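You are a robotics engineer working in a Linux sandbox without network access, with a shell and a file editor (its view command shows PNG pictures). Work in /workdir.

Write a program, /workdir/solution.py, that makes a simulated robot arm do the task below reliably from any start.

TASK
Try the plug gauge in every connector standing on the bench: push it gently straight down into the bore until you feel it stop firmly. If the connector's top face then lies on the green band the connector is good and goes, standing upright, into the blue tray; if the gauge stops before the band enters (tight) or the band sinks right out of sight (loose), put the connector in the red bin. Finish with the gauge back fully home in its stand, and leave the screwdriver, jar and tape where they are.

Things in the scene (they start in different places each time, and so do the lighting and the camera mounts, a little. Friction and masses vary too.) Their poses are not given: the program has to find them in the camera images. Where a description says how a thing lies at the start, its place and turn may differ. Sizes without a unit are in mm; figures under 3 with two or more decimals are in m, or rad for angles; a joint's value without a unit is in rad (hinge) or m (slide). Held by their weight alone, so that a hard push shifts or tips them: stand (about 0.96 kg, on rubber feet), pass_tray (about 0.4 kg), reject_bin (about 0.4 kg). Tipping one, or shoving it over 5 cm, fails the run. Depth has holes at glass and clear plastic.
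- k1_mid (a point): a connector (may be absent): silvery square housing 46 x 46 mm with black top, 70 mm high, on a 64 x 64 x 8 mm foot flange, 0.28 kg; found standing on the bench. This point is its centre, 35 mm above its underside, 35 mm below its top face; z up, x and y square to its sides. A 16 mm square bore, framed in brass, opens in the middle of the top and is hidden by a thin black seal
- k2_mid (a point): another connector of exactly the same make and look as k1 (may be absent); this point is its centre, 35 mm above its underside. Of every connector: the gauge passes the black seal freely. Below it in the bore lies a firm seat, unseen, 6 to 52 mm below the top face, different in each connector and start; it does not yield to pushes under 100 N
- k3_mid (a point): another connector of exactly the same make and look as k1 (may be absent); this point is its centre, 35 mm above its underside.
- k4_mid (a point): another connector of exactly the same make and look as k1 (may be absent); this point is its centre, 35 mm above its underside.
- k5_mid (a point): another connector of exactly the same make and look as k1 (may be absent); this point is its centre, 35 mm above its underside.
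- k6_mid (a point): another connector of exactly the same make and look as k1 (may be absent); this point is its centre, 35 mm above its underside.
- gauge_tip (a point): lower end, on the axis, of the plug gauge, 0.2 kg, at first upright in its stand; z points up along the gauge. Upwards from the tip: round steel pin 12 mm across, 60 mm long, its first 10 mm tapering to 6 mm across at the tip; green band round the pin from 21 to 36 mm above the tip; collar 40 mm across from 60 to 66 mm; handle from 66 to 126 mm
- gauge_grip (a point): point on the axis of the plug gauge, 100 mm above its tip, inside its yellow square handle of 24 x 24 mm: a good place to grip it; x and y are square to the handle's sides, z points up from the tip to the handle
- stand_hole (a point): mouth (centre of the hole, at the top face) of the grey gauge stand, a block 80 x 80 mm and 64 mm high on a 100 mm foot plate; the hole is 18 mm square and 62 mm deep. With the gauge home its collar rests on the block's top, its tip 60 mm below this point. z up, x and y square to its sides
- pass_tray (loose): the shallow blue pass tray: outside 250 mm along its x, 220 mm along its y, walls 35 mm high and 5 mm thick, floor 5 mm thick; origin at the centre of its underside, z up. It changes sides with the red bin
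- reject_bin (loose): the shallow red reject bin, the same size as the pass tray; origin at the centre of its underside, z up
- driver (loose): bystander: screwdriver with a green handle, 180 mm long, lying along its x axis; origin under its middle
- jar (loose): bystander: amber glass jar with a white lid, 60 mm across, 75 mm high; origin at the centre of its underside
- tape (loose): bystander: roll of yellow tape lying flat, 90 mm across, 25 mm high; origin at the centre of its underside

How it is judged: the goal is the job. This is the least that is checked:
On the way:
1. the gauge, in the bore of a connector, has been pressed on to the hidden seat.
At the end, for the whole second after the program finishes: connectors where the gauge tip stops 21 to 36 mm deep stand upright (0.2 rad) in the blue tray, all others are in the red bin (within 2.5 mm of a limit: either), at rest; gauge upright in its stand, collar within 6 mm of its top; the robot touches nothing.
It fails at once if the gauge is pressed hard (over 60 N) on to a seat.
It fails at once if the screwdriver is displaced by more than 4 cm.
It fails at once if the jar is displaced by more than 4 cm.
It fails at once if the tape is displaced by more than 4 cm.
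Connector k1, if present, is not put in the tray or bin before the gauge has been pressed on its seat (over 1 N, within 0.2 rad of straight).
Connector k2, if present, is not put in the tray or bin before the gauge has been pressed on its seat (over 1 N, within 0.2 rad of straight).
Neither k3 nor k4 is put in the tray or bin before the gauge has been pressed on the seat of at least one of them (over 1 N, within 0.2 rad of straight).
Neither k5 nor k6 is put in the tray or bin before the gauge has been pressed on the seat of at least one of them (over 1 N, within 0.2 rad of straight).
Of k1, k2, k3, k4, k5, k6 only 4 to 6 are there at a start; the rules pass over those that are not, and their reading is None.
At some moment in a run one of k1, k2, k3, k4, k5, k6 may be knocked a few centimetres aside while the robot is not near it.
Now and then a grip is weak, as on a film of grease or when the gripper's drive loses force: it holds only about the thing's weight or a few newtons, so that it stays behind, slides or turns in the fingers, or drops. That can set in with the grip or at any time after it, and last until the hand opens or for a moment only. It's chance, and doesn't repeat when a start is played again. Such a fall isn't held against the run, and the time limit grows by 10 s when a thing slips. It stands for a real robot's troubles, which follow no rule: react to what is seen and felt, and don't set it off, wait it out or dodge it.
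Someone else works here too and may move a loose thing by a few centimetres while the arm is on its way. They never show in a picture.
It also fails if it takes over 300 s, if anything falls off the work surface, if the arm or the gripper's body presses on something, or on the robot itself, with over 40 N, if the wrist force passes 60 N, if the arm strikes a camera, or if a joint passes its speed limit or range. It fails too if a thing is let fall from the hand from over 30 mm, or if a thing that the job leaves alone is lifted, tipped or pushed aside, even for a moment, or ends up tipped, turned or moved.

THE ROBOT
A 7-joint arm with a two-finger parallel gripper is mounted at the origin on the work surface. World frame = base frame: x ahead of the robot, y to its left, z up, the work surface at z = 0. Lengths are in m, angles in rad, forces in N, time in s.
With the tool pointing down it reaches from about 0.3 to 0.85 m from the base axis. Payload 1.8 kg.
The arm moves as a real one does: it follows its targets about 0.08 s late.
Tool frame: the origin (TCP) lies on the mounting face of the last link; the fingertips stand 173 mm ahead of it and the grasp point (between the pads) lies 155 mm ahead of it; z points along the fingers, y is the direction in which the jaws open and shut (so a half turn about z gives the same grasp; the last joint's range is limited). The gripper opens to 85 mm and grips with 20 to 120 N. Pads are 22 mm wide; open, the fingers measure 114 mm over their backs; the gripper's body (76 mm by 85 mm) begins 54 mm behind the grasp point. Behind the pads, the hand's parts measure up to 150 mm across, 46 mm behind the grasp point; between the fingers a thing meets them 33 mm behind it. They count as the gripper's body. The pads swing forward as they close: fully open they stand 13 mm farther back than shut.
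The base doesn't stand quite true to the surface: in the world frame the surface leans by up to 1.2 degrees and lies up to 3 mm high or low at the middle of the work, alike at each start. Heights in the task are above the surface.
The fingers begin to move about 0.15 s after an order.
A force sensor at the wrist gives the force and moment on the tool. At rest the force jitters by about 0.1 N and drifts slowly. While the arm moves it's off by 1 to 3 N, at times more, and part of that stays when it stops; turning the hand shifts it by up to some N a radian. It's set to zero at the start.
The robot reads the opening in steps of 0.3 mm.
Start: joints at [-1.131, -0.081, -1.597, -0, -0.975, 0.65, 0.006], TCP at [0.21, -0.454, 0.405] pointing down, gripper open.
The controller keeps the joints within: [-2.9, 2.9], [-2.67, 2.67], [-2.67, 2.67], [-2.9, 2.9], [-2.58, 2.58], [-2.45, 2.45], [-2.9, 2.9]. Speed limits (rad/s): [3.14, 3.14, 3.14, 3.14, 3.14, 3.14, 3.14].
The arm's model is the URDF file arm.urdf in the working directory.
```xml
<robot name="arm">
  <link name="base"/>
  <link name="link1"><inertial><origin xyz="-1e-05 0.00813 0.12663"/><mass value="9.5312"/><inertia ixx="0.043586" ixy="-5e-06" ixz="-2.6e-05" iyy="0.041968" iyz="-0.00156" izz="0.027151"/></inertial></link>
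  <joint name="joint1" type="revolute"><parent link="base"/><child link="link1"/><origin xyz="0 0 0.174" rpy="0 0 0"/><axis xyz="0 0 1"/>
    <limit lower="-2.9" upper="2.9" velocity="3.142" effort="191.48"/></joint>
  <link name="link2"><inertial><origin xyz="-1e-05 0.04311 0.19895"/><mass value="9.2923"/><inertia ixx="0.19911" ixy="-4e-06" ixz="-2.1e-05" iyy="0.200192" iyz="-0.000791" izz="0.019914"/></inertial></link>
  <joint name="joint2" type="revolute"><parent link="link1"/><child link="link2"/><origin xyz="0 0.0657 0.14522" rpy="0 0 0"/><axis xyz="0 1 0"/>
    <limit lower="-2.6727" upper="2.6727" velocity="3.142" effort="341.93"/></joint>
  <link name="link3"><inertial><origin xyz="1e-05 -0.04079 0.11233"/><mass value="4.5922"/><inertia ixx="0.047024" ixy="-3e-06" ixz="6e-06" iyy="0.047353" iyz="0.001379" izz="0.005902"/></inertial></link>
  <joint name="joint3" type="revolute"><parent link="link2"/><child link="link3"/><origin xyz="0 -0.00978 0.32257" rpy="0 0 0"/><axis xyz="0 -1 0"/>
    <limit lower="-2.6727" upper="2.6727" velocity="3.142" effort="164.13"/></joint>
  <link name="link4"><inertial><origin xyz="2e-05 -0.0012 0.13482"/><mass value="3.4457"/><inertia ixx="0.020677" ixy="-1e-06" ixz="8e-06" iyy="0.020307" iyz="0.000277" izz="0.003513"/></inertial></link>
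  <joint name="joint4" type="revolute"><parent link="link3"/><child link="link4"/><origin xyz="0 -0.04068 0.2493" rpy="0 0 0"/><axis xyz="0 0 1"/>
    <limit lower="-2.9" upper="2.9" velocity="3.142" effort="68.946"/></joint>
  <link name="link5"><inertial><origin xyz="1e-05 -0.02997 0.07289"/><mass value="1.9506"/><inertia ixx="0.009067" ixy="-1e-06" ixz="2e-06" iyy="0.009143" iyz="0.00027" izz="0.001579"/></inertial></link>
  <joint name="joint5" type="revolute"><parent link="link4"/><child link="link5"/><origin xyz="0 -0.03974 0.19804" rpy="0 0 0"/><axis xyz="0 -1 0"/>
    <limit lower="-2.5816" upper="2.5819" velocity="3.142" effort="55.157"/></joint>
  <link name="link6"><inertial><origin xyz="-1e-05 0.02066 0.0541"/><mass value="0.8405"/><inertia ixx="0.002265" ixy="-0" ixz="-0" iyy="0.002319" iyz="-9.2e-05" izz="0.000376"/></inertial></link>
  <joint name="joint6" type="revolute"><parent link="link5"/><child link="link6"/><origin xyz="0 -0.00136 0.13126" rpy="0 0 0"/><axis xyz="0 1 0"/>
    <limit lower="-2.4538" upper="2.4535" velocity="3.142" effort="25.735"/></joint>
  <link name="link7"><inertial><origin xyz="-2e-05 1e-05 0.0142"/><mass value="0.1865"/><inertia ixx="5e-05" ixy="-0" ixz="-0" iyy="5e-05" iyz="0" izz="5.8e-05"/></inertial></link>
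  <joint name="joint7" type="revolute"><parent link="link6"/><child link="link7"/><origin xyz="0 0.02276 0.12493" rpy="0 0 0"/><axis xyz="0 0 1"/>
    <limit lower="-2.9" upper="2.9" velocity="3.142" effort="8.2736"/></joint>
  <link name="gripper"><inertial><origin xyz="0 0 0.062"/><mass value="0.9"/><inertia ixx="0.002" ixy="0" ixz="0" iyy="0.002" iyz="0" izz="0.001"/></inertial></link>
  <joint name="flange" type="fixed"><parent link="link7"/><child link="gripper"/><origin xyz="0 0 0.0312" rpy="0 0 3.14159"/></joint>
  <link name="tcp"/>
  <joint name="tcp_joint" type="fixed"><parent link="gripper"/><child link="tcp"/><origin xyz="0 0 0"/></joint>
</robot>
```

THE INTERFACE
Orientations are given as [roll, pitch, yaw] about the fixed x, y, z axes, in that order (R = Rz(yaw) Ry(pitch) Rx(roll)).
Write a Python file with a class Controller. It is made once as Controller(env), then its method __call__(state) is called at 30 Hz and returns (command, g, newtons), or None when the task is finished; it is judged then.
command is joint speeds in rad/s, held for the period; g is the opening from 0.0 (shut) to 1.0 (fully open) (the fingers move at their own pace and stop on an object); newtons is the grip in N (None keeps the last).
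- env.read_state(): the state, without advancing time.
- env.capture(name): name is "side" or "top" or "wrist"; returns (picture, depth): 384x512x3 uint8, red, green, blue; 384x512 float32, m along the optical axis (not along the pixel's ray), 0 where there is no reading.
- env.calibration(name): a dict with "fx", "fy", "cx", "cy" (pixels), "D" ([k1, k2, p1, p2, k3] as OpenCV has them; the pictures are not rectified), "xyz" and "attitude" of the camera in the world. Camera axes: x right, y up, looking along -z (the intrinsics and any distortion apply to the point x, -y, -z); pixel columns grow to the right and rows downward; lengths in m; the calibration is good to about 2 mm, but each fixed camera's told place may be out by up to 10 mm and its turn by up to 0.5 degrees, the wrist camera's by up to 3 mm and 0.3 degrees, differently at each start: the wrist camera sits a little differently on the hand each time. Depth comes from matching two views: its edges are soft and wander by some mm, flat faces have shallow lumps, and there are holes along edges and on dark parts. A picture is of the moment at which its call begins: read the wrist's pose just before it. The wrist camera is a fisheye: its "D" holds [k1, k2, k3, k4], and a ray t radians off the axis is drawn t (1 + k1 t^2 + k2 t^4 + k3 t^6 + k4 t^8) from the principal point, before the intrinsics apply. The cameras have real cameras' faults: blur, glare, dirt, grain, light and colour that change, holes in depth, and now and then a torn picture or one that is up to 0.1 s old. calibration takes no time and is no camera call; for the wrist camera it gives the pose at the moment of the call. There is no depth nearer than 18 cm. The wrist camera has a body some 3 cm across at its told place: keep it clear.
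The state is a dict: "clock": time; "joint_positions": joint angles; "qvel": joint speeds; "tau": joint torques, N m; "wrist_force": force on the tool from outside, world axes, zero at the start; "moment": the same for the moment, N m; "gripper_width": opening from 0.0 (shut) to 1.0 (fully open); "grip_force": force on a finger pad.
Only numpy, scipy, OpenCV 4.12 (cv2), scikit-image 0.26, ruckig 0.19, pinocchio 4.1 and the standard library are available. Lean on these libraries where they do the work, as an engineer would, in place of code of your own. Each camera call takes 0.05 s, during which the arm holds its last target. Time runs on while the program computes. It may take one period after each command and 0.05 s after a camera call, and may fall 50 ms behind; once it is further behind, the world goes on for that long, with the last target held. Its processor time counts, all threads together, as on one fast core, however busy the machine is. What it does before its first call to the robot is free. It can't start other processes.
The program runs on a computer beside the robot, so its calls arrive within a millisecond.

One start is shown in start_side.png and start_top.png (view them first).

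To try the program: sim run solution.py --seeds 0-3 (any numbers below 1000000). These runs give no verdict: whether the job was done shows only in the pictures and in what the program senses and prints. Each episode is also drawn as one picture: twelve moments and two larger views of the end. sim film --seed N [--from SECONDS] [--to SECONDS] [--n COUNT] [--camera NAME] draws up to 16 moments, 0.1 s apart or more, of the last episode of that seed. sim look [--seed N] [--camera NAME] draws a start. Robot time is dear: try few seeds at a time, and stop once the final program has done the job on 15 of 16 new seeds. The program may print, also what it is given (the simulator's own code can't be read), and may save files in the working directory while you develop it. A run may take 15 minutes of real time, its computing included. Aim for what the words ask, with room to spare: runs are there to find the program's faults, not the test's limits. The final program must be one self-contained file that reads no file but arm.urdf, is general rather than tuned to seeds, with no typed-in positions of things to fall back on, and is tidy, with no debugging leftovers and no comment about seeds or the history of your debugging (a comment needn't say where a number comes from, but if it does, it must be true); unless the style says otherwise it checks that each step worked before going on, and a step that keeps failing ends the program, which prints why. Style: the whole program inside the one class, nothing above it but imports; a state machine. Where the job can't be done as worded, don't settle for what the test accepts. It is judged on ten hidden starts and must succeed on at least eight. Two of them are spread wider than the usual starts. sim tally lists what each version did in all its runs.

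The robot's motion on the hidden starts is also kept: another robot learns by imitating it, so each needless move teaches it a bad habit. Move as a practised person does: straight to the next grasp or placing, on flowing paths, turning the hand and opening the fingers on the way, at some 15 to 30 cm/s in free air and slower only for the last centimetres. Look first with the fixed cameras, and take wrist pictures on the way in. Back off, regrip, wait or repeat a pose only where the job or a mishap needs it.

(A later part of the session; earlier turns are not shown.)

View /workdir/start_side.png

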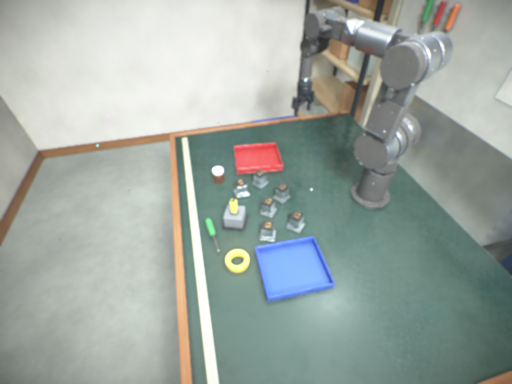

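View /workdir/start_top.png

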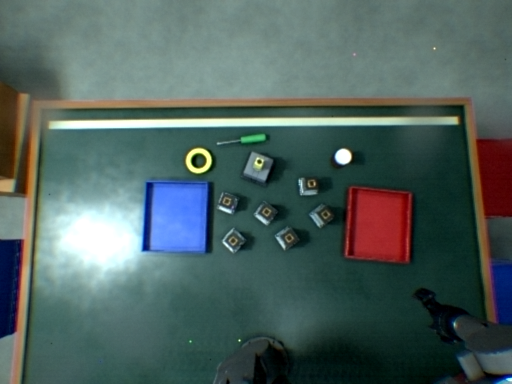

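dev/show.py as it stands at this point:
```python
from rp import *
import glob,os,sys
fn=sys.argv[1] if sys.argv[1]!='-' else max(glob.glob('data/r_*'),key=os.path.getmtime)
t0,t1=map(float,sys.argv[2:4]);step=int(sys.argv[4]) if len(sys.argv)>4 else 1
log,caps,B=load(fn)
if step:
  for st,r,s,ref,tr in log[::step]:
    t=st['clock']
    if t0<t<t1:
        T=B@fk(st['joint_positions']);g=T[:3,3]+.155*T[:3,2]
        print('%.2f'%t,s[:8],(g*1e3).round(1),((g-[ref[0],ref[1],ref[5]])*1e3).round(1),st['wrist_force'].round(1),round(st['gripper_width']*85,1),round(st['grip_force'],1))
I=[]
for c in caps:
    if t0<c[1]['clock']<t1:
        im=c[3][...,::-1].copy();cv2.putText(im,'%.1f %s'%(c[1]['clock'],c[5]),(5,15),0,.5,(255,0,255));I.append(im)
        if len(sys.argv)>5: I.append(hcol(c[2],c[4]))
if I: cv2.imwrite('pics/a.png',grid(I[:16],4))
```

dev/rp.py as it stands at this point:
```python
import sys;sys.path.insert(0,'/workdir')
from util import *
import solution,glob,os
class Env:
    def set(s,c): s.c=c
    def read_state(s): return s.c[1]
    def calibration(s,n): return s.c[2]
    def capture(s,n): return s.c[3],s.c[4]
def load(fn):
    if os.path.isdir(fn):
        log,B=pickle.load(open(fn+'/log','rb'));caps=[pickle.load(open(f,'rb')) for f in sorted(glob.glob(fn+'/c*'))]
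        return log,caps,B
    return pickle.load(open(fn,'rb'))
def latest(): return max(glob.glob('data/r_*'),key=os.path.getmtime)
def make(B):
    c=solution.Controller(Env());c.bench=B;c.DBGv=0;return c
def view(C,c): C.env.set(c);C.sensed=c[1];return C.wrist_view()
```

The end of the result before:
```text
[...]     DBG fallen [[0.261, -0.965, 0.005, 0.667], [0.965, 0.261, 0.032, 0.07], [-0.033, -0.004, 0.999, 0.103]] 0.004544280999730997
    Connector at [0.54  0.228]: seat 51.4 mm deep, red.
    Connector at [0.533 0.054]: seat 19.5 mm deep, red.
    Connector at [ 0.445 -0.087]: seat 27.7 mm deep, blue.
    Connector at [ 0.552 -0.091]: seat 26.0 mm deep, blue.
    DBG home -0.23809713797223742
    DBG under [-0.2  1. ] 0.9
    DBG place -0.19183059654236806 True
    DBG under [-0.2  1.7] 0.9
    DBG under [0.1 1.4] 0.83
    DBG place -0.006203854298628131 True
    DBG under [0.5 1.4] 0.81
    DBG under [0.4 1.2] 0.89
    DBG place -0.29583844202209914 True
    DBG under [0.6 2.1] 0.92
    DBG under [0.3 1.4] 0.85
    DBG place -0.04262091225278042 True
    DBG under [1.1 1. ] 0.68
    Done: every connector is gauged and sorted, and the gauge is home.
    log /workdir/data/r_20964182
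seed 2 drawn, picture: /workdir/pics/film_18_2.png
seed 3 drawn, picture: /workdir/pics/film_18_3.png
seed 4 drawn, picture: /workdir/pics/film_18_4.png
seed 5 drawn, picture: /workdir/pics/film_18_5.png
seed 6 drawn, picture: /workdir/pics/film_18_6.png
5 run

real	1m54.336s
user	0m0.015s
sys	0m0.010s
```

```bash
cd /workdir; awk '/^seed 3:/,/^seed 4:/' out1.txt | grep -E "tray|connector" | tail -22| cut -c1-150; python dev/show.py data/r_20899528 57.5 60.3 3 d; cp pics/a.png pics/t.png; awk '/^seed 6:/,/Connector at/' out1.txt | cut -c1-150 | head -90;  python dev/show.py data/r_20964182 6.3 13 3;  awk '/^seed 2:/,/47.5 mm/' out1.txt | tail -22
```

View /workdir/pics/t.png

View /workdir/pics/a.png

```text
    DBG 18.8 connector [-6.3 -1.5] -0.4 0.2 0.91 [ 0.002 -0.001 -0.003]
    DBG 20.3 connector [0.1 1.4] 0.5 0.21 0.9 [ 0.019 -0.036 -0.06 ]
    DBG 22.8 connector [-27.8 -14.8] -2.8 0.27 0.34 [ 0.019 -0.036 -0.06 ]
    DBG 24.8 connector [-15.4  21.8] -1.2 -0.03 0.9 [-0.012 -0.044 -0.042]
    DBG 25.4 connector [ 0.  -0.2] -0.0 -0.04 0.87 [-0.031  0.034  0.007]
    DBG 32.4 connector [-3.1 -1.5] 0.4 0.17 0.91 [ 0.028  0.02  -0.066]
    DBG 37.5 tray [-3.6  2.6] -2.5 0.0 0.24 [ 0.019 -0.029 -0.04 ]
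    DBG 41.0 connector [-0.9  0.8] -1.7 -0.03 0.91 [-0.023  0.031 -0.074]
    DBG 44.2 tray [-0.7 -1.3] 0.1 0.02 0.29 [ 0.026 -0.04  -0.047]
    DBG 48.5 connector [-1.3 -0.5] 0.5 0.21 0.91 [-0.009  0.039 -0.03 ]
    DBG 52.2 tray [-4.4 -0.3] 3.3 0.09 0.29 [ 0.001  0.027 -0.051]
    DBG 55.1 connector [-0.  -1.6] 0.3 0.81 0.9 [-0.03  -0.031 -0.053]
    DBG 59.9 tray [0.3 2.3] 0.6 -0.0 0.13 [ 0.036 -0.029  0.003]
    60.1 s, place_connector: something is in the way in the tray
    DBG 60.1 tray [-0.2 -0.8] -0.0 0.0 0.14 [ 0.01  -0.005 -0.001]
    60.2 s, place_connector: something is in the way in the tray
    DBG 60.2 tray [0.4 0.2] -0.0 0.01 0.12 [ 0.01  -0.008  0.002]
    60.5 s, place_connector: something is in the way in the tray
    DBG 60.5 tray [0.1 0.7] -0.0 0.01 0.13 [ 0.011 -0.005 -0.003]
    60.6 s, place_connector: something is in the way in the tray
    DBG 60.6 tray [-0.4 -0.7] -0.0 0.01 0.13 [ 0.011 -0.009  0.   ]
    Giving up in place_connector: something is in the way in the tray, 5 times.
57.57 place_co [419.8 197.6 136.2] [-7.2 27.7  3.2] [-1.1  0.9 -2.9] 45.1 74.0
57.67 place_co [426.9 173.7 135.8] [-9.3 30.   2.8] [-2.4 -1.  -3.9] 45.1 74.0
57.77 place_co [436.1 147.3 135.8] [-9.5 30.   2.8] [-2.1 -0.1 -2.5] 45.1 74.0
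57.87 place_co [444.8 120.2 135.3] [-10.1  29.3   2.3] [-1.5 -0.6 -3.5] 45.1 74.0
57.97 place_co [451.6  93.3 134.4] [-12.6  28.8   1.4] [-1.3  0.2 -2.8] 45.1 74.1
58.07 place_co [459.9  66.8 134. ] [-13.6  28.7   1.1] [-1.9 -0.9 -3.5] 45.1 74.1
58.17 place_co [469.6  40.7 134.1] [-13.3  29.    1.2] [-2.   1.1 -2.8] 45.1 74.1
58.27 place_co [478.8  14.4 134.1] [-13.4  29.2   1.1] [-2.3 -0.7 -3.1] 45.1 74.1
58.37 place_co [488.1 -11.7 133.9] [-13.4  29.4   1.2] [-1.8 -0.9 -3.1] 45.1 74.1
58.47 place_co [497.5 -38.  133.7] [-13.4  29.6   3.7] [-1.2  0.  -3.1] 45.1 74.1
58.57 place_co [507.4 -64.3 131.7] [-12.7  29.7   7.6] [-0.6 -0.8 -1.7] 45.1 74.1
58.67 place_co [516.6 -90.5 125.9] [-12.9  29.9   6.8] [-0.6 -0.3 -3.1] 45.1 74.1
58.77 place_co [ 524.8 -116.5  119.6] [-14.   30.3   1.9] [-1.1  0.7 -3.5] 45.1 74.1
58.87 place_co [ 533.6 -142.5  117. ] [-14.5  30.6  -0.7] [-1.9  0.4 -3.8] 45.1 74.1
58.97 place_co [ 543.7 -168.9  117.4] [-13.7  30.6  -0.3] [-1.4 -0.4 -2.7] 45.1 74.1
59.07 place_co [ 553.3 -195.2  117.5] [-13.5  30.7  -0.2] [-0.4  0.  -2.4] 45.1 74.1
59.17 place_co [ 562.4 -221.4  117.1] [-13.7  31.   -0.5] [-2.4  0.1 -3. ] 45.1 74.1
59.27 place_co [ 571.7 -247.6  116.8] [-13.7  31.2  -0.9] [-0.4  0.5 -2.9] 45.1 74.1
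59.37 place_co [ 581.  -273.8  116.5] [-13.7  31.3  -1.2] [-0.8 -0.8 -2.6] 45.1 74.1
59.47 place_co [ 590.3 -299.9  116.1] [-13.   29.5  -1.6] [-0.9 -0.3 -3.4] 45.1 74.1
59.57 place_co [ 598.9 -324.8  115.5] [-11.1  23.6  -2.2] [-1.3 -0.3 -3.1] 45.1 74.1
59.67 place_co [ 605.6 -344.9  114.7] [-8.7 15.6 -2.3] [-0.5 -0.6 -2.5] 45.1 74.1
59.77 place_co [ 610.1 -357.8  113.8] [-6.1  8.   0.9] [-1.4 -1.1 -2.8] 45.1 74.1
59.87 place_co [ 613.9 -364.3  112.9] [-2.7  2.6  5.9] [-2.3  0.8 11.9] 45.1 75.8
60.02 place_co [ 615.5 -365.6  112.9] [-1.5  0.9 10.9] [-5.8  3.3 20.8] 45.1 76.6
60.17 place_co [ 617.2 -366.6  112.7] [-0.4 -0.2  1.2] [-7.5  5.5 37.3] 45.1 78.4
seed 6: ran (97.48 s, 0.13 s of it while the program computed)
  peaks (forces smoothed over 0.04 s; joint_speed as a share of its limit): {'wrist_N': 16.4, 'joint_speed': 0.44}; upsets: ['k1 knocked at 21.8 s']
  printed:
    DBG [([0.441, -0.085], 1586, 73, np.float64(85.0)), ([0.528, 0.05], 1853, 71, np.float64(69.0)), ([0.537, -0.148], 1719, 72, np.float64(87.0)), ([
    DBG [345, 351, 344, 354, 684]
    DBG tray namespace(xy=array([0.56417891, 0.42015995]), yaw=np.float64(3.0861830363667315), score=np.float32(0.57239485))
    DBG tray namespace(xy=array([ 0.46544581, -0.44178422]), yaw=np.float64(-0.0008769588237121806), score=np.float32(0.5396219))
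    DBG 3.1 gauge [4.5 2.3] -1.1 1.4 0.87 [ 0.037  0.027 -0.04 ]
    DBG hand [0.45 1.29] 10.72 0.84 0
    DBG hang 0.10053563248387963 [-0.2  0. ]
    DBG hand [0.44 1.12] 10.5 0.85 0
    DBG hang 0.1004415321099872 [-0.  0.]
    DBG 4.5 connector [11.1  3.1] 1.8 0.18 0.4 [ 0.037  0.027 -0.04 ]
    9.2 s, regrip: the grip on the gauge went weak
    DBG hand [2.07 1.32] 12.11 0.84 0
    DBG hang 0.10035691918446311 [0.3 0.1]
    DBG hand [1.87 1.13] 12.21 0.87 0
    DBG hang 0.10029924131760058 [0.4 0. ]
    DBG 9.6 connector [-16.1  22.6] 2.3 0.06 0.36 [ 0.037  0.027 -0.04 ]
    DBG 11.7 connector [ 0.5 -1.3] 1.1 0.16 0.85 [-0.04   0.022 -0.079]
    DBG hand [1.91 1.33] 10.33 0.86 0
    DBG slip -1.66 -0.042
    DBG hand [1.89 1.16] 10.82 0.85 0
    DBG slip -1.22 -0.03
    DBG hand [2.95 1.28] 6.47 0.75 0
    DBG slip -4.84 -0.141
    11.7 s, try_connector: the gauge is slipping in the fingers
    DBG 12.9 stand [-1.5  1.4] -0.1 1.3 0.91 [ 0.02  -0.025 -0.037]
    DBG hand [1.95 1.17] 5.09 0.86 0
    DBG slip -7.65 -0.162
    DBG hand [2.02 1.25] 4.1 0.87 0
    DBG slip -9.06 -0.185
    DBG hand [1.96 1.29] 4.36 0.86 0
    DBG slip -8.75 -0.179
    DBG feel 0 66.27280362805702
    DBG feel 0.008 65.84332514579438
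    DBG feel -0.008 65.82898930794892
    DBG feel 0.016 66.27640652678171
    DBG feel -0.016 15.99213581956127
    22.4 s, feel_gauge_home: the gauge went back askew, so it needs a look
    DBG 24.1 connector [ 0.6 -0.1] 1.2 0.16 0.82 [-0.039 -0.014 -0.022]
    DBG 24.1 connector [1.  0.9] 0.3 0.67 0.84 [-0.039 -0.014 -0.022]
    DBG 24.1 connector [-14.1   4.5] -0.8 0.75 0.54 [-0.039 -0.014 -0.022]
    DBG 24.1 connector [-13.9  -6.2] -1.9 0.16 0.39 [-0.039 -0.014 -0.022]
    DBG fit 0 0.0 50 [0.02 0.02 1.  ] 0.0005345741432887657 100
    DBG fit 0 0.5 42 [-0.    0.02  1.  ] 0.0005255437171620136 100
    DBG fit 3.1 0.0 50 [0.02 0.02 1.  ] 0.0005345741427860706 100
    DBG fit 3.1 0.5 42 [-0.    0.02  1.  ] 0.0004840712215808977 100
    DBG fallen [[0.155, -0.988, -0.0, 0.668], [0.988, 0.155, 0.023, 0.071], [-0.022, -0.004, 1.0, 0.103]] 0.004510291904704347
    DBG 24.8 gauge [ 2.2 -0.4] -0.1 1.32 0.85 [0.046 0.02  0.024]
    DBG hand [0.19 1.19] 10.11 0.83 0
    DBG hang 0.10051362128093491 [0.  0.7]
    DBG hand [0.3  1.18] 10.35 0.85 0
    DBG hang 0.10049589057007681 [0.  0.5]
    DBG 26.3 connector [-5.6 -5.4] -0.5 0.85 0.33 [0.046 0.02  0.024]
    DBG 28.4 connector [-0.7  0.1] -1.2 0.14 0.83 [-0.042  0.019 -0.081]
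    DBG hand [0.33 1.07] 8.82 0.87 0
    DBG slip -1.04 -0.034
    DBG hand [0.2  1.26] 3.91 0.87 0
    DBG slip -6.12 -0.144
    DBG hand [0.21 1.26] 10.57 0.85 0
    DBG slip 0.2 0.008
    DBG press [-1.5 -0.7  6.9]
    DBG hand [0.19 1.16] 3.73 0.88 0
    DBG slip -6.3 -0.147
    DBG hand [0.29 1.17] 4.94 0.88 0
    DBG slip -4.73 -0.121
    DBG hand [0.26 1.09] 3.42 0.89 0
    DBG slip -6.61 -0.155
    31.7 s, try_connector: the gauge slipped during the push
    DBG 33.8 stand [ 4.8 -2.3] -0.2 1.4 0.54 [ 0.046 -0.021 -0.033]
    DBG 33.8 stand [ 43.4 -31.6] -0.6 0.54 0.56 [ 0.046 -0.021 -0.033]
    DBG 33.9 stand [-29.5  25.3] 0.2 0.28 0.42 [ 0.016  0.007 -0.016]
    DBG 33.9 stand [-40.   51.4] 0.5 0.26 0.54 [ 0.016  0.007 -0.016]
    DBG 34.7 stand [-4.2 -0.6] -0.3 1.36 0.93 [-0.033  0.015  0.005]
    DBG 34.9 stand [-0.4  0. ] -0.1 1.34 0.93 [-0.003  0.001  0.003]
    DBG hand [2.15 1.12] 9.36 0.85 0
    DBG slip 1.2 -0.043
    DBG hand [2.14 1.04] 2.35 0.86 0
    DBG slip -6.23 -0.198
    DBG hand [2.28 0.98] 9.81 0.87 0
    DBG slip 1.63 -0.034
    DBG feel 0 1.6481485147321895
    39.8 s, feel_gauge_home: the gauge went back askew, so it needs a look
    DBG 41.4 connector [-2.2 -0.7] 1.3 0.08 0.63 [-0.04  -0.01   0.004]
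    DBG 41.4 connector [-0.  -0.1] 0.1 0.68 0.88 [-0.04  -0.01   0.004]
    DBG 41.4 connector [ 0.  -4.9] -0.9 0.07 0.41 [-0.04  -0.01   0.004]
    DBG 41.4 connector [13.7 -1.6] -2.0 -0.03 0.3 [-0.04  -0.01   0.004]
    DBG fit 0 0.0 37 [0.01 0.03 1.  ] 0.00046521052910208395 101
    DBG fit 0 0.5 37 [0.01 0.03 1.  ] 0.00046522179125301107 101
6.38 regrip [666.3  69.7 155.4] [-0.5  0.2  2.5] [-3.2  0.  -1.8] 23.2 73.1
6.48 regrip [666.4  69.7 153.1] [-0.4  0.3  2.5] [-3.  -0.2 -2.2] 23.2 73.1
6.58 regrip [666.4  69.8 150.9] [-0.4  0.4  2.4] [-2.9 -0.3 -2.1] 23.2 73.1
6.68 regrip [666.5  69.8 148.7] [-0.3  0.3  2.5] [-2.7 -0.3 -2. ] 23.2 73.1
6.78 regrip [666.4  69.9 146.4] [-0.3  0.4  2.4] [-2.9  0.2 -1.7] 23.2 73.1
6.88 regrip [666.5  69.9 144.2] [-0.3  0.4  2.4] [-2.9 -0.2 -1.9] 23.2 73.1
6.98 regrip [666.4  70.  141.9] [-0.3  0.5  2.4] [-2.8 -0.2 -1.9] 23.2 73.1
7.08 regrip [666.5  70.  139.7] [-0.3  0.5  2.4] [-3.3 -0.3 -1.9] 23.2 73.1
7.18 regrip [666.4  70.  137.5] [-0.3  0.5  2.4] [-2.6 -0.4 -2. ] 23.2 73.1
7.28 regrip [666.4  70.  135.3] [-0.3  0.6  2.4] [-2.7 -0.5 -1.7] 23.2 73.1
7.38 regrip [666.4  70.1 133.1] [-0.3  0.6  2.4] [-2.7 -0.4 -1.8] 23.2 73.1
7.48 regrip [666.4  70.1 130.9] [-0.3  0.7  2.4] [-2.7 -0.8 -2. ] 23.2 73.1
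7.58 regrip [666.4  70.2 128.6] [-0.4  0.7  2.4] [-2.9 -0.8 -2. ] 23.2 73.1
7.68 regrip [666.4  70.2 126.4] [-0.3  0.7  2.4] [-2.6  0.1 -2. ] 23.2 73.1
7.78 regrip [666.5  69.7 124.2] [-0.3  0.3  2.4] [-2.9  0.1 -2. ] 23.2 73.1
7.88 regrip [666.5  69.6 121.9] [-0.3  0.1  2.4] [-2.9 -0.1 -1.5] 23.2 73.1
7.98 regrip [666.5  69.5 119.7] [-0.3  0.   2.4] [-3.1 -0.4 -1.8] 23.2 73.1
8.08 regrip [666.5  69.4 117.5] [-0.3 -0.1  2.4] [-3.1 -0.4 -2.1] 23.2 73.1
8.18 regrip [666.5  69.4 115.3] [-0.3 -0.   2.4] [-3.  -0.4 -1.8] 23.2 73.1
8.28 regrip [666.5  69.5 113.1] [-0.2  0.   2.4] [-3.2 -0.2 -2. ] 23.2 73.1
8.38 regrip [666.5  69.5 110.8] [-0.3  0.   2.4] [-3.2 -0.4 -1.8] 23.2 73.1
8.48 regrip [666.5  69.5 108.6] [-0.3  0.   2.4] [-2.9 -0.3 -1.6] 23.2 73.1
8.58 regrip [666.5  69.7 106.4] [-0.3  0.2  2.3] [-2.9 -0.  -1.5] 23.2 73.1
8.68 regrip [667.4  69.6 106.2] [0.6 0.1 1.2] [-4.5 -0.3  7.5] 23.2 74.6
8.78 regrip [667.4  69.6 106.2] [0.6 0.2 1.2] [-4.5 -0.5  7.2] 23.2 74.6
8.88 regrip [666.7  69.7 104.6] [-0.1  0.2 -0.4] [-3.4 -0.2 -0.5] 34.0 0.0
8.98 regrip [667.2  69.6 105.2] [0.4 0.1 1.3] [-2.7  0.1  0.6] 43.1 0.0
9.08 regrip [667.   69.7 104.6] [0.2 0.3 1.4] [-2.6  0.   0.3] 43.1 0.0
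9.18 grip_gau [666.2  69.6 103. ] [-0.5  0.1 -0.2] [-3.  -0.7 -0.2] 43.1 0.0
9.28 grip_gau [666.2  69.6 102.9] [-0.6  0.2 -0.3] [-3.2 -0.5 -0.3] 43.1 0.0
9.38 grip_gau [666.3  69.6 103. ] [-0.5  0.1 -0.2] [-2.7 -0.8 -0.4] 32.3 0.0
9.48 grip_gau [666.7  69.6 103.4] [-0.1  0.1  0.2] [-1.8 -0.9 -1.7] 23.2 68.5
9.68 try_conn [666.4  69.6 103.1] [-0.3  0.1 -0.3] [-2.8 -0.4  0. ] 23.2 68.6
9.78 try_conn [666.4  69.6 103. ] [-0.4  0.1 -3.3] [-2.8 -0.6  0.5] 23.2 68.6
9.88 try_conn [666.5  69.6 103. ] [ -0.3   0.1 -11.1] [-2.5 -0.7  0.3] 23.2 68.6
9.98 try_conn [662.8  69.2 104.8] [ -4.   -0.3 -19.4] [-3.7 -0.1 -4.4] 23.2 68.5
10.08 try_conn [663.7  69.  117.5] [ -3.1  -0.4 -16.8] [-3.9 -0.1 -1.1] 23.2 68.5
10.18 try_conn [667.3  69.3 132.8] [  0.5  -0.2 -11.6] [-2.2 -0.4 -1.2] 23.2 68.5
10.28 try_conn [666.9  69.  143.8] [  0.1  -0.5 -10.9] [-3.1 -0.4 -1.6] 23.2 68.5
10.38 try_conn [666.2  68.8 153.5] [ -0.6  -0.7 -14.1] [-3.5 -0.4 -2.8] 23.2 68.5
10.48 try_conn [665.7  68.5 165.6] [ -1.1  -1.  -19. ] [-2.9  0.6 -2.8] 23.2 68.5
10.58 try_conn [666.   68.3 182.7] [  0.3  -2.5 -19.2] [-3.  -0.6 -2.1] 23.2 68.5
10.68 try_conn [666.7  68.6 201.9] [  5.7  -8.2 -13.8] [-2.3 -1.6 -2.5] 23.2 68.5
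10.78 try_conn [662.9  74.3 216.8] [ 11.9 -15.4  -5.9] [-1.8 -1.8 -1.4] 23.2 68.5
10.88 try_conn [654.7  87.6 227.1] [ 18.5 -20.9   2.9] [-1.3 -1.  -0.6] 23.2 68.5
10.98 try_conn [639.1 107.5 229.4] [ 19.9 -22.8   5.2] [-2.9 -0.3 -1.8] 23.2 68.5
11.08 try_conn [620.3 129.6 228. ] [ 18.4 -22.7   3.8] [-3.4 -0.5 -1.9] 23.2 68.5
11.18 try_conn [603.2 152.4 228.5] [ 18.5 -22.    4.3] [-1.5 -0.7 -2.5] 23.2 68.5
11.28 try_conn [585.9 174.8 228.8] [ 18.  -21.1   4.6] [-3.6 -0.7 -1.6] 23.2 68.5
11.38 try_conn [568.6 196.6 228.9] [ 14.7 -17.    4.7] [-3.5  0.6 -2.3] 23.2 68.5
11.48 try_conn [554.1 215.4 229.2] [ 9.  -9.6  6.6] [-3.7  0.3 -1.2] 23.2 68.5
11.58 try_conn [545.1 227.9 228.1] [ 3.8 -1.9 10.6] [-3.3  0.2 -0.8] 23.2 68.5
11.83 return_g [539.4 230.3 217.4] [-1.6  0.   5.5] [-2.4 -0.8 -1.9] 23.2 68.5
11.93 return_g [540.9 230.9 216.6] [-4.3  5.2  6.9] [-2.7 -0.5 -0.7] 23.2 68.5
12.03 return_g [541.6 228.2 210.5] [-14.2  14.1  -2.1] [-5.   1.4 -2.8] 23.2 68.5
12.13 return_g [550.7 216.1 208.5] [-19.7  19.9  -9.1] [-3.2  0.4 -2.8] 23.2 68.5
12.23 return_g [566.1 198.  213.3] [-19.7  23.2  -7. ] [-3.   0.5 -1.9] 23.2 68.5
12.33 return_g [583.5 176.7 217.9] [-17.8  24.   -2.7] [-1.7 -0.1 -1.4] 23.2 68.5
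12.43 return_g [598.4 154.1 217.8] [-18.3  23.4  -2.7] [-3.  -0.2 -1.7] 23.2 68.5
12.53 return_g [613.2 131.9 217. ] [-18.9  22.9  -3.6] [-3.5  0.  -1.8] 23.2 68.5
12.63 return_g [628.7 110.  216.8] [-18.4  19.7  -3.7] [-2.1 -1.2 -1.5] 23.2 68.5
12.73 return_g [643.9  90.5 216.6] [-15.1  12.7  -3.3] [-3.7 -1.4 -2. ] 23.2 68.5
12.83 return_g [656.4  76.8 215.8] [-8.3  4.8 -0. ] [-3.  -1.1 -2.1] 23.2 68.5
12.93 feel_gau [663.3  71.1 213.6] [-2.6  0.3  3.7] [-1.6 -0.8 -1.4] 23.2 68.5
    DBG press [-1.9 -0.8 11.4]
    DBG hand [-0.21  0.42] 10.31 0.86 0
    DBG slip -0.15 -0.0
    Connector at [0.65  0.218]: seat 25.6 mm deep, blue.
    DBG depth alt 26.081515602406903 [0.1 0.6]
    DBG 9.3 connector [ -2.8 -28.3] 0.2 0.68 0.51 [-0.008 -0.007 -0.065]
    DBG 11.2 connector [-3.4  2.4] 0.9 1.18 0.79 [-0.038 -0.004 -0.087]
    DBG 11.4 connector [-0. -0.] -0.1 1.18 0.83 [ 0.021  0.01  -0.034]
    DBG hand [-0.61  0.56] 10.64 0.86 0
    DBG slip -0.28 0.012
    DBG press [-1.8 -0.9 10.8]
    DBG hand [-0.36  0.45] 10.46 0.85 0
    DBG slip -0.18 0.005
    12.6 s, try_connector: the gauge did not come to rest on a seat
    DBG 13.3 connector [16.6 -9. ] -0.1 1.17 0.9 [-0.002 -0.003  0.07 ]
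    DBG 13.8 connector [0.2 0.1] 0.1 1.17 0.9 [ 0.042 -0.021 -0.008]
    DBG hand [-0.37  0.43] 10.67 0.86 0
    DBG slip -0.01 0.01
    DBG press [-1.5 -0.6  9. ]
    DBG hand [-0.46  0.39] 10.45 0.84 0
    DBG slip -0.3 0.006
    Connector at [0.439 0.206]: seat 47.5 mm deep, red.
```

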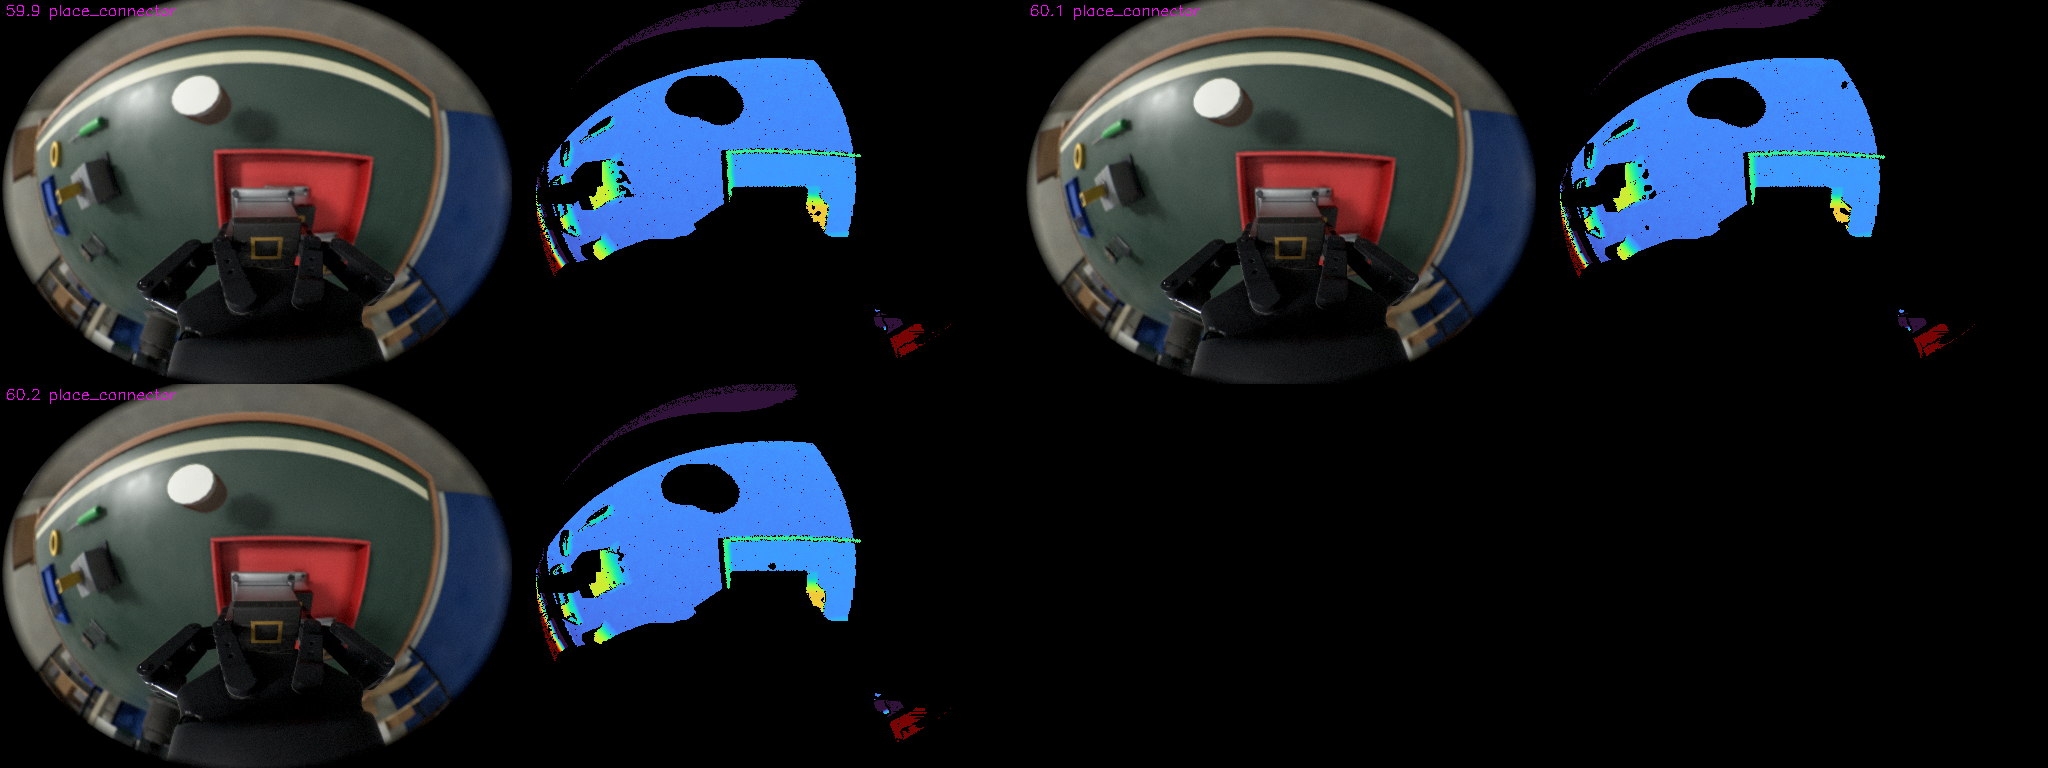

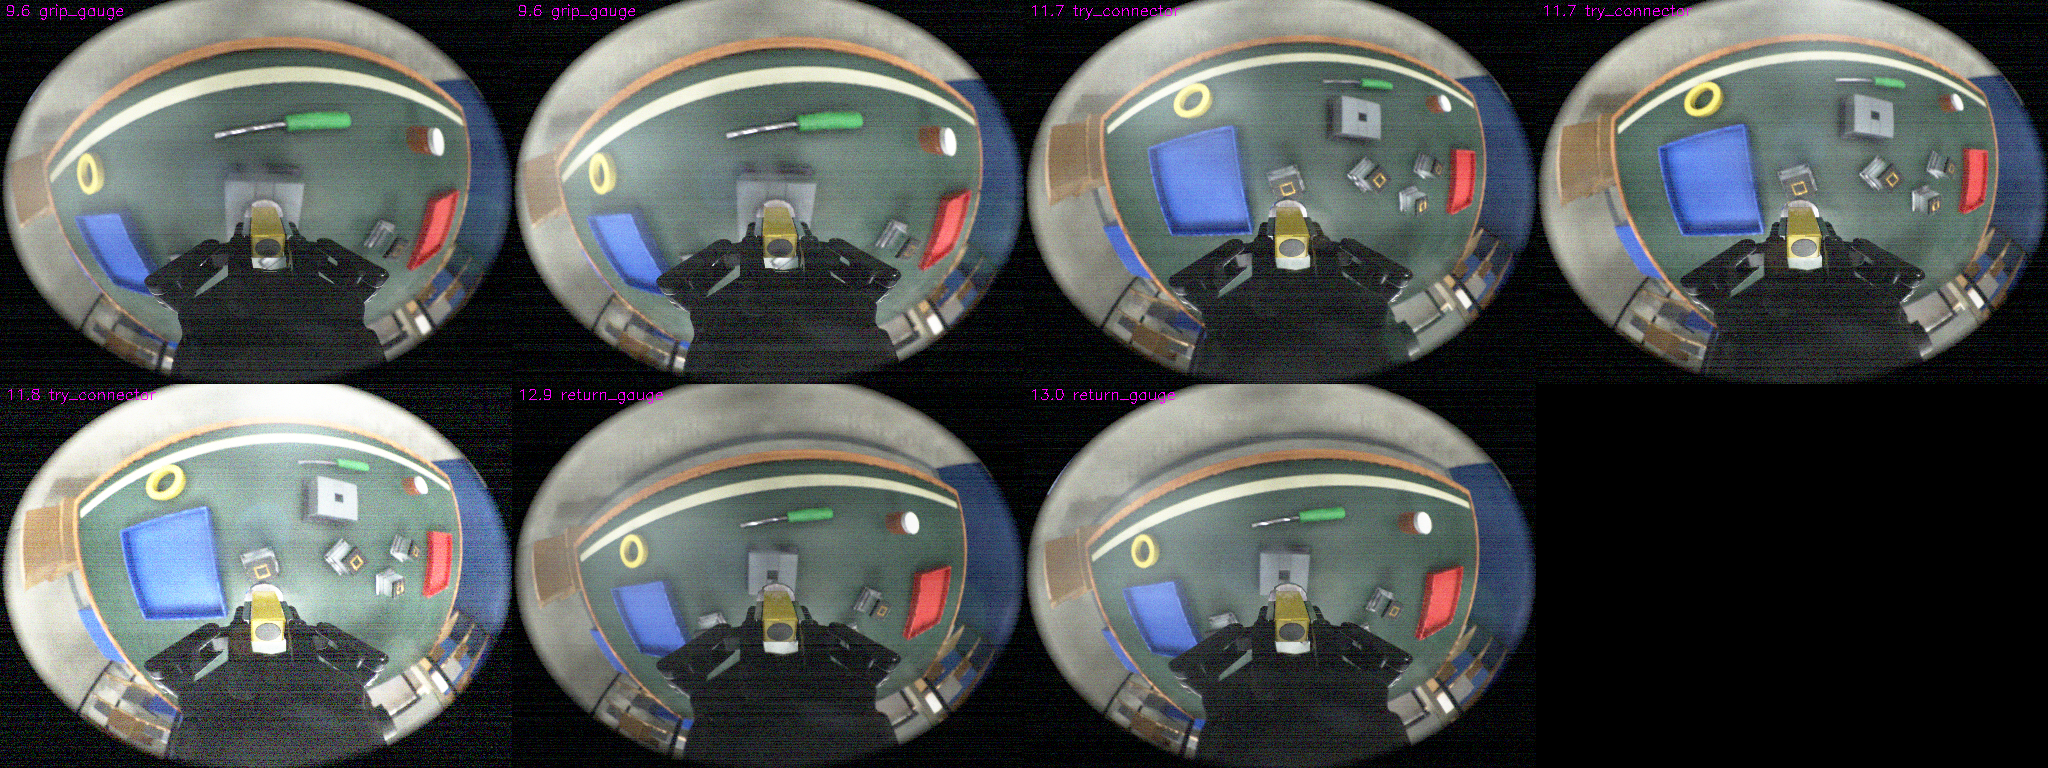

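```bash
cd /workdir; python dev/show.py data/r_20964182 4.6 6 2; python dev/show.py data/r_20911247 40 43 3; cat > dev/a8.py <<'E'
from rp import *
log,caps,B=load('data/r_20964182');C=make(B)
I=[]
for c in [c for c in caps if c[5] in('grip_gauge','try_connector','return_gauge')][2:26:2]:
    v=view(C,c);x,y=np.mgrid[-.02:.04:.0002,-.015:.015:.0002]
    im=C.sample(v,np.dstack([x,y+.001,x*0+.034])@v.hand[:3,:3].T+v.hand[:3,3]);p=C.yellowness(im[:,35:115].mean(1));b=im[:,35:115].mean(1)
    g=np.full((300,150,3),255,np.uint8);cv2.polylines(g,[np.c_[20+p*200,np.arange(300)].astype(np.int32)],False,(0,0,255));cv2.polylines(g,[np.c_[b[:,2]*.55,np.arange(300)].astype(np.int32)],False,(255,0,0))
    I.append(np.hstack([np.clip(im[...,::-1],0,255).astype(np.uint8),g]))
cv2.imwrite('pics/a.png',grid(I,6))
E
python dev/a8.py
```

View /workdir/pics/a.png

```text
4.72 try_conn [666.9  69.6 103.1] [ 0.1  0.1 -0.5] [-2.8 -0.2  0.8] 23.2 69.9
4.78 try_conn [666.9  69.6 103.1] [ 0.1  0.1 -2.9] [-3.  -0.5  0.7] 23.2 69.9
4.85 try_conn [666.9  69.6 103.1] [ 0.1  0.1 -7.7] [-3.1 -0.3  0.8] 23.2 69.9
4.92 try_conn [666.5  69.5 103.2] [ -0.3   0.1 -14. ] [-1.5 -0.3 -2.6] 23.2 69.8
4.98 try_conn [663.6  69.  105.2] [ -3.2  -0.5 -18.7] [-1.2 -1.8 -5.1] 23.2 69.7
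5.05 try_conn [663.7  68.8 112.9] [ -3.1  -0.7 -17.8] [-2.6 -0.9 -2.9] 23.2 69.7
5.12 try_conn [664.5  69.1 123.2] [ -2.3  -0.4 -14.2] [-2.4 -0.7 -1.9] 23.2 69.7
5.18 try_conn [666.1  69.6 132.3] [ -0.7   0.1 -11.8] [-3.1 -0.5 -2. ] 23.2 69.7
5.25 try_conn [666.5  69.6 139.9] [ -0.2   0.2 -10.9] [-3.  -0.2 -2.1] 23.2 69.7
5.32 try_conn [666.2  69.5 146.6] [ -0.6   0.  -11.6] [-2.6 -0.3 -2.1] 23.2 69.7
5.38 try_conn [665.9  69.5 153.2] [ -0.9   0.  -14.1] [-2.5 -0.1 -2.6] 23.2 69.7
5.45 regrip [665.6  69.4 160.8] [ -1.2  -0.1 -11.8] [-2.5 -0.3 -2.1] 23.8 16.9
5.52 regrip [665.8  69.3 170.2] [-1.  -0.1 -1.9] [-3.8 -0.3 -0.8] 23.2 73.0
5.58 regrip [669.4  69.7 176.7] [2.6 0.2 6.1] [-0.8 -0.4  1. ] 23.2 73.1
5.65 regrip [667.9  69.6 175.1] [1.1 0.2 6. ] [-2.9  0.1 -1.4] 23.2 73.1
5.72 regrip [666.2  69.4 172.5] [-0.6 -0.1  4.8] [-3.4 -0.1 -3.6] 23.2 73.1
5.78 regrip [667.6  69.5 174.3] [0.8 0.1 8.1] [-3.8 -0.4 -1. ] 23.2 73.1
5.85 regrip [668.6  69.8 173.7] [1.8 0.3 9. ] [-2.1 -0.4 -1. ] 23.2 73.1
5.92 regrip [666.6  69.5 169.8] [-0.1  0.   6.6] [-3.1 -0.5 -1.8] 23.2 73.1
5.98 regrip [665.2  69.4 165.8] [-1.6 -0.   4. ] [-3.3  0.1 -2.5] 23.2 73.1
40.08 pick_con [558.2  32.  120.6] [0.9 1.3 1.5] [-0.7  2.   0.5] 67.9 0.0
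40.17 pick_con [557.4  31.8 119.5] [0.3 1.5 4.4] [-0.7  1.3 -0.1] 67.9 0.0
40.27 pick_con [558.1  31.8 117.2] [ 0.9  1.6 13. ] [-1.3  1.9  0.7] 67.9 0.0
40.38 pick_con [559.1  32.1 107.5] [ 1.9  1.8 19.3] [-0.   2.1  1.1] 67.9 0.0
40.48 pick_con [557.   32.   89.7] [-0.1  1.7 18.6] [-1.2  1.6  0.3] 67.9 0.0
40.58 pick_con [555.6  31.4  71. ] [-1.5  1.1 14.1] [-0.8  1.7 -0.5] 67.9 0.0
40.67 pick_con [555.1  30.9  55.8] [-2.   0.7  6.7] [-0.7  2.  -0.8] 67.9 0.0
40.77 pick_con [554.9  30.6  47.5] [-2.2  0.3  0.4] [-0.8  1.8 -1. ] 67.9 0.0
40.88 pick_con [556.4  30.5  46.6] [-0.8  0.2 -0.5] [-0.6  1.7 -0.1] 67.9 0.0
40.98 pick_con [557.1  30.5  46.9] [-0.   0.2 -0.2] [-0.5  1.8 -0.1] 67.9 0.0
41.08 pick_con [556.8  30.4  46.6] [-0.3  0.1 -0.4] [-0.7  1.5 -0.2] 62.4 0.0
41.17 pick_con [557.   30.4  46.8] [-0.1  0.2 -0.3] [-1.   1.7  0. ] 47.7 0.0
41.27 pick_con [558.   30.3  47. ] [ 0.9  0.1 -0. ] [1.1 2.2 3.4] 45.1 75.2
41.38 place_co [557.4  30.2  47. ] [ 0.3 -0.  -0.7] [-1.   1.5  1.2] 45.1 75.0
41.48 regrip [557.4  30.3  46.9] [ 0.2  0.  -3.3] [-0.5  2.1  0.2] 45.7 16.5
41.58 regrip [557.2  30.3  47.2] [ 0.   0.  -1.7] [-0.3  1.5 -1.6] 45.7 13.1
41.67 regrip [557.2  30.2  47.6] [ 0.1 -0.   0.4] [-0.8  1.7  0.6] 45.7 12.5
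41.77 regrip [557.2  30.3  47.6] [0.1 0.  0.6] [-1.   1.6  0.3] 45.7 12.4
41.88 regrip [557.2  30.2  47.6] [ 0.1 -0.   0.5] [-0.5  1.6  0.4] 45.7 12.4
41.98 regrip [557.2  30.3  47.5] [0.1 0.  0.5] [-1.   1.9 -0. ] 51.6 0.0
42.08 regrip [557.2  30.2  47.5] [ 0.1 -0.   0.5] [-1.   2.1 -0.1] 65.0 0.0
42.17 regrip [557.2  30.3  47.6] [0.1 0.  0.5] [-0.8  1.9 -0.3] 64.3 0.0
42.27 regrip [557.2  30.3  47.5] [0.1 0.  0.5] [-1.   1.6 -0.1] 50.3 0.0
42.38 regrip [558.4  30.3  47.9] [1.3 0.1 0.9] [ 2.2  2.  -2.5] 45.1 73.7
42.48 place_co [557.5  30.2  47.8] [ 0.4 -0.   0.1] [-0.8  1.2  5.7] 45.1 75.0
42.58 place_co [557.5  30.2  47.8] [ 0.3 -0.  -4.5] [0.1 1.7 2.3] 45.1 74.2
42.67 place_co [555.   30.1  48. ] [ -2.2  -0.1 -16.3] [ 0.9  1.1 -4.3] 45.1 73.9
42.77 place_co [548.   29.6  55.9] [ -9.1  -0.7 -26.5] [-3.3  2.  -6. ] 45.1 73.8
42.88 place_co [553.9  29.7  77.6] [ -3.2  -0.5 -25. ] [ 0.7  1.6 -3.6] 45.1 73.8
42.98 place_co [558.   29.8 102.1] [  0.8  -0.5 -18.9] [ 0.4  1.5 -2.4] 45.1 73.8
```

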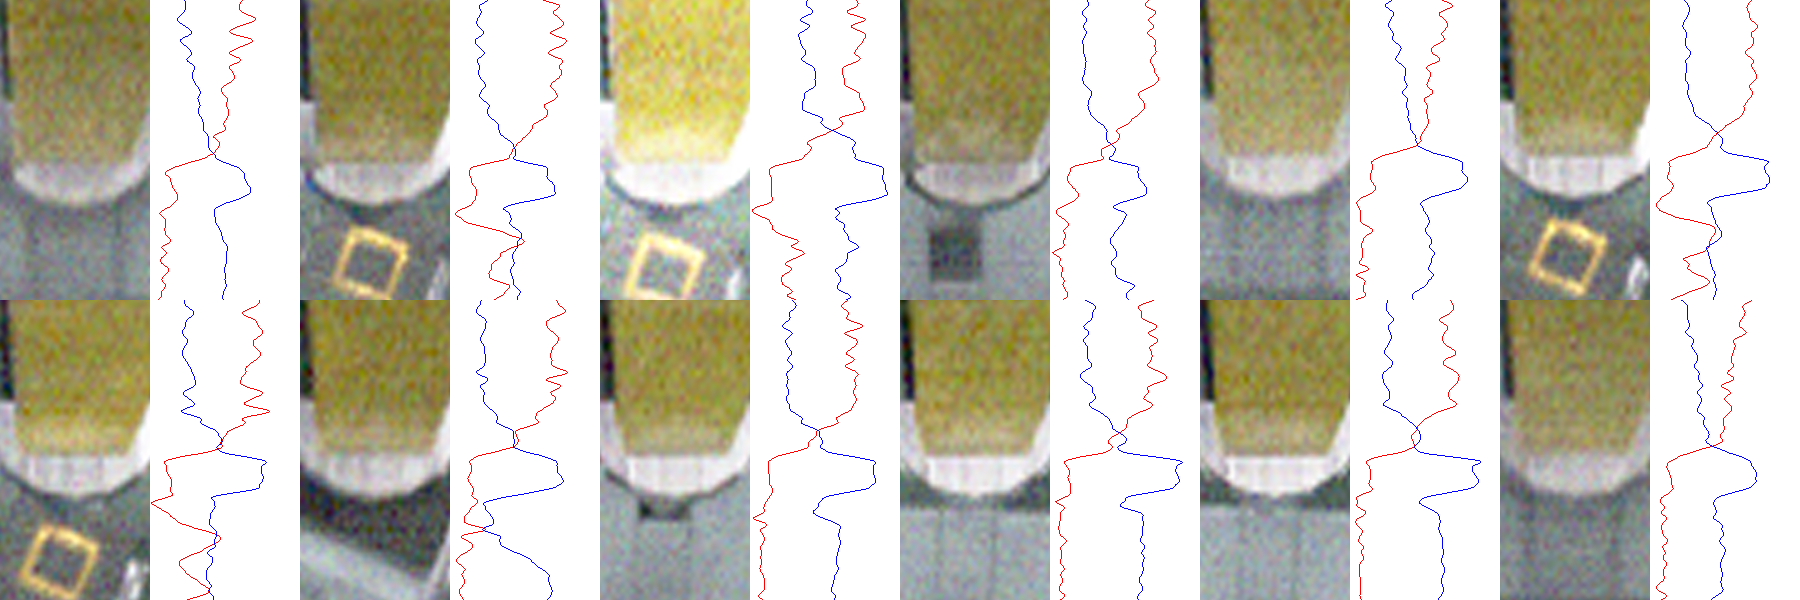

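```bash
cd /workdir; cat > dev/a9.py <<'E'
from rp import *
from scipy.signal import lfilter
log,caps,B=load('data/r_20908193')
t=np.array([l[0]['clock'] for l in log]);q=np.array([l[0]['joint_positions'] for l in log]);r=np.array([l[1][0] for l in log])
S=solution.Controller.START_JOINTS+np.cumsum(r,0)/30
tt=np.c_[np.r_[t[1:],t[-1]+1/30]-1/30+1e-6,np.r_[t[1:],t[-1]+1/30]].ravel();SS=np.stack([S-r/30,S],1).reshape(-1,7)
def lp(x,tau): a=1-np.exp(-1/30/tau);return lfilter([a],[1,a-1],x,axis=0)
for j in [0,1,2,4,5,6]:
    best=[]
    for d in [.06,.07,.08,.09,.1]:
      e=q[:,j]-np.interp(t-d,tt,SS[:,j])
      for w in [.0002,.0005,.001,.002]:
        s=np.zeros(len(t));z=0
        for i in range(len(t)): z=np.clip(z+r[i,j]/30/w,-1,1);s[i]=z
        for tau in [.07,.15,.3,.6]:
          for sh in [2,3,4]:
            f=np.roll(s-lp(s,tau),sh);acc=np.roll(lp(np.gradient(r[:,j])*30,.05),sh)
            A=np.c_[np.ones(len(t)),f,acc-lp(acc,tau)];k=np.linalg.lstsq(A,e,rcond=None)[0];best.append(((e-A@k).std()*1e3,e.std()*1e3,d,w,tau,sh,k*1e3))
    print(j,min(best,key=lambda b:b[0]))
E
python dev/a9.py
```

```text
0 (np.float64(1.1847332288922894), np.float64(1.9100882085071198), 0.07, 0.002, 0.6, 4, array([ 0.1601, -3.879 ,  0.1839]))
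1 (np.float64(2.1190264226195747), np.float64(3.156027554739281), 0.07, 0.002, 0.6, 4, array([-1.0437, -3.1398, -2.0392]))
2 (np.float64(2.194128834617094), np.float64(2.947829221989963), 0.08, 0.002, 0.3, 4, array([ 0.4517, -3.7379, -0.0604]))
4 (np.float64(1.625824955156241), np.float64(2.1722872039360346), 0.08, 0.002, 0.3, 3, array([-0.9924, -3.0125,  1.351 ]))
5 (np.float64(1.5050360055941692), np.float64(1.7594493068323829), 0.08, 0.002, 0.3, 4, array([ 0.9099, -1.593 ,  1.2137]))
6 (np.float64(0.7713637591816209), np.float64(1.4622774614789213), 0.07, 0.002, 0.6, 2, array([ 0.2394, -1.572 ,  1.9608]))
```

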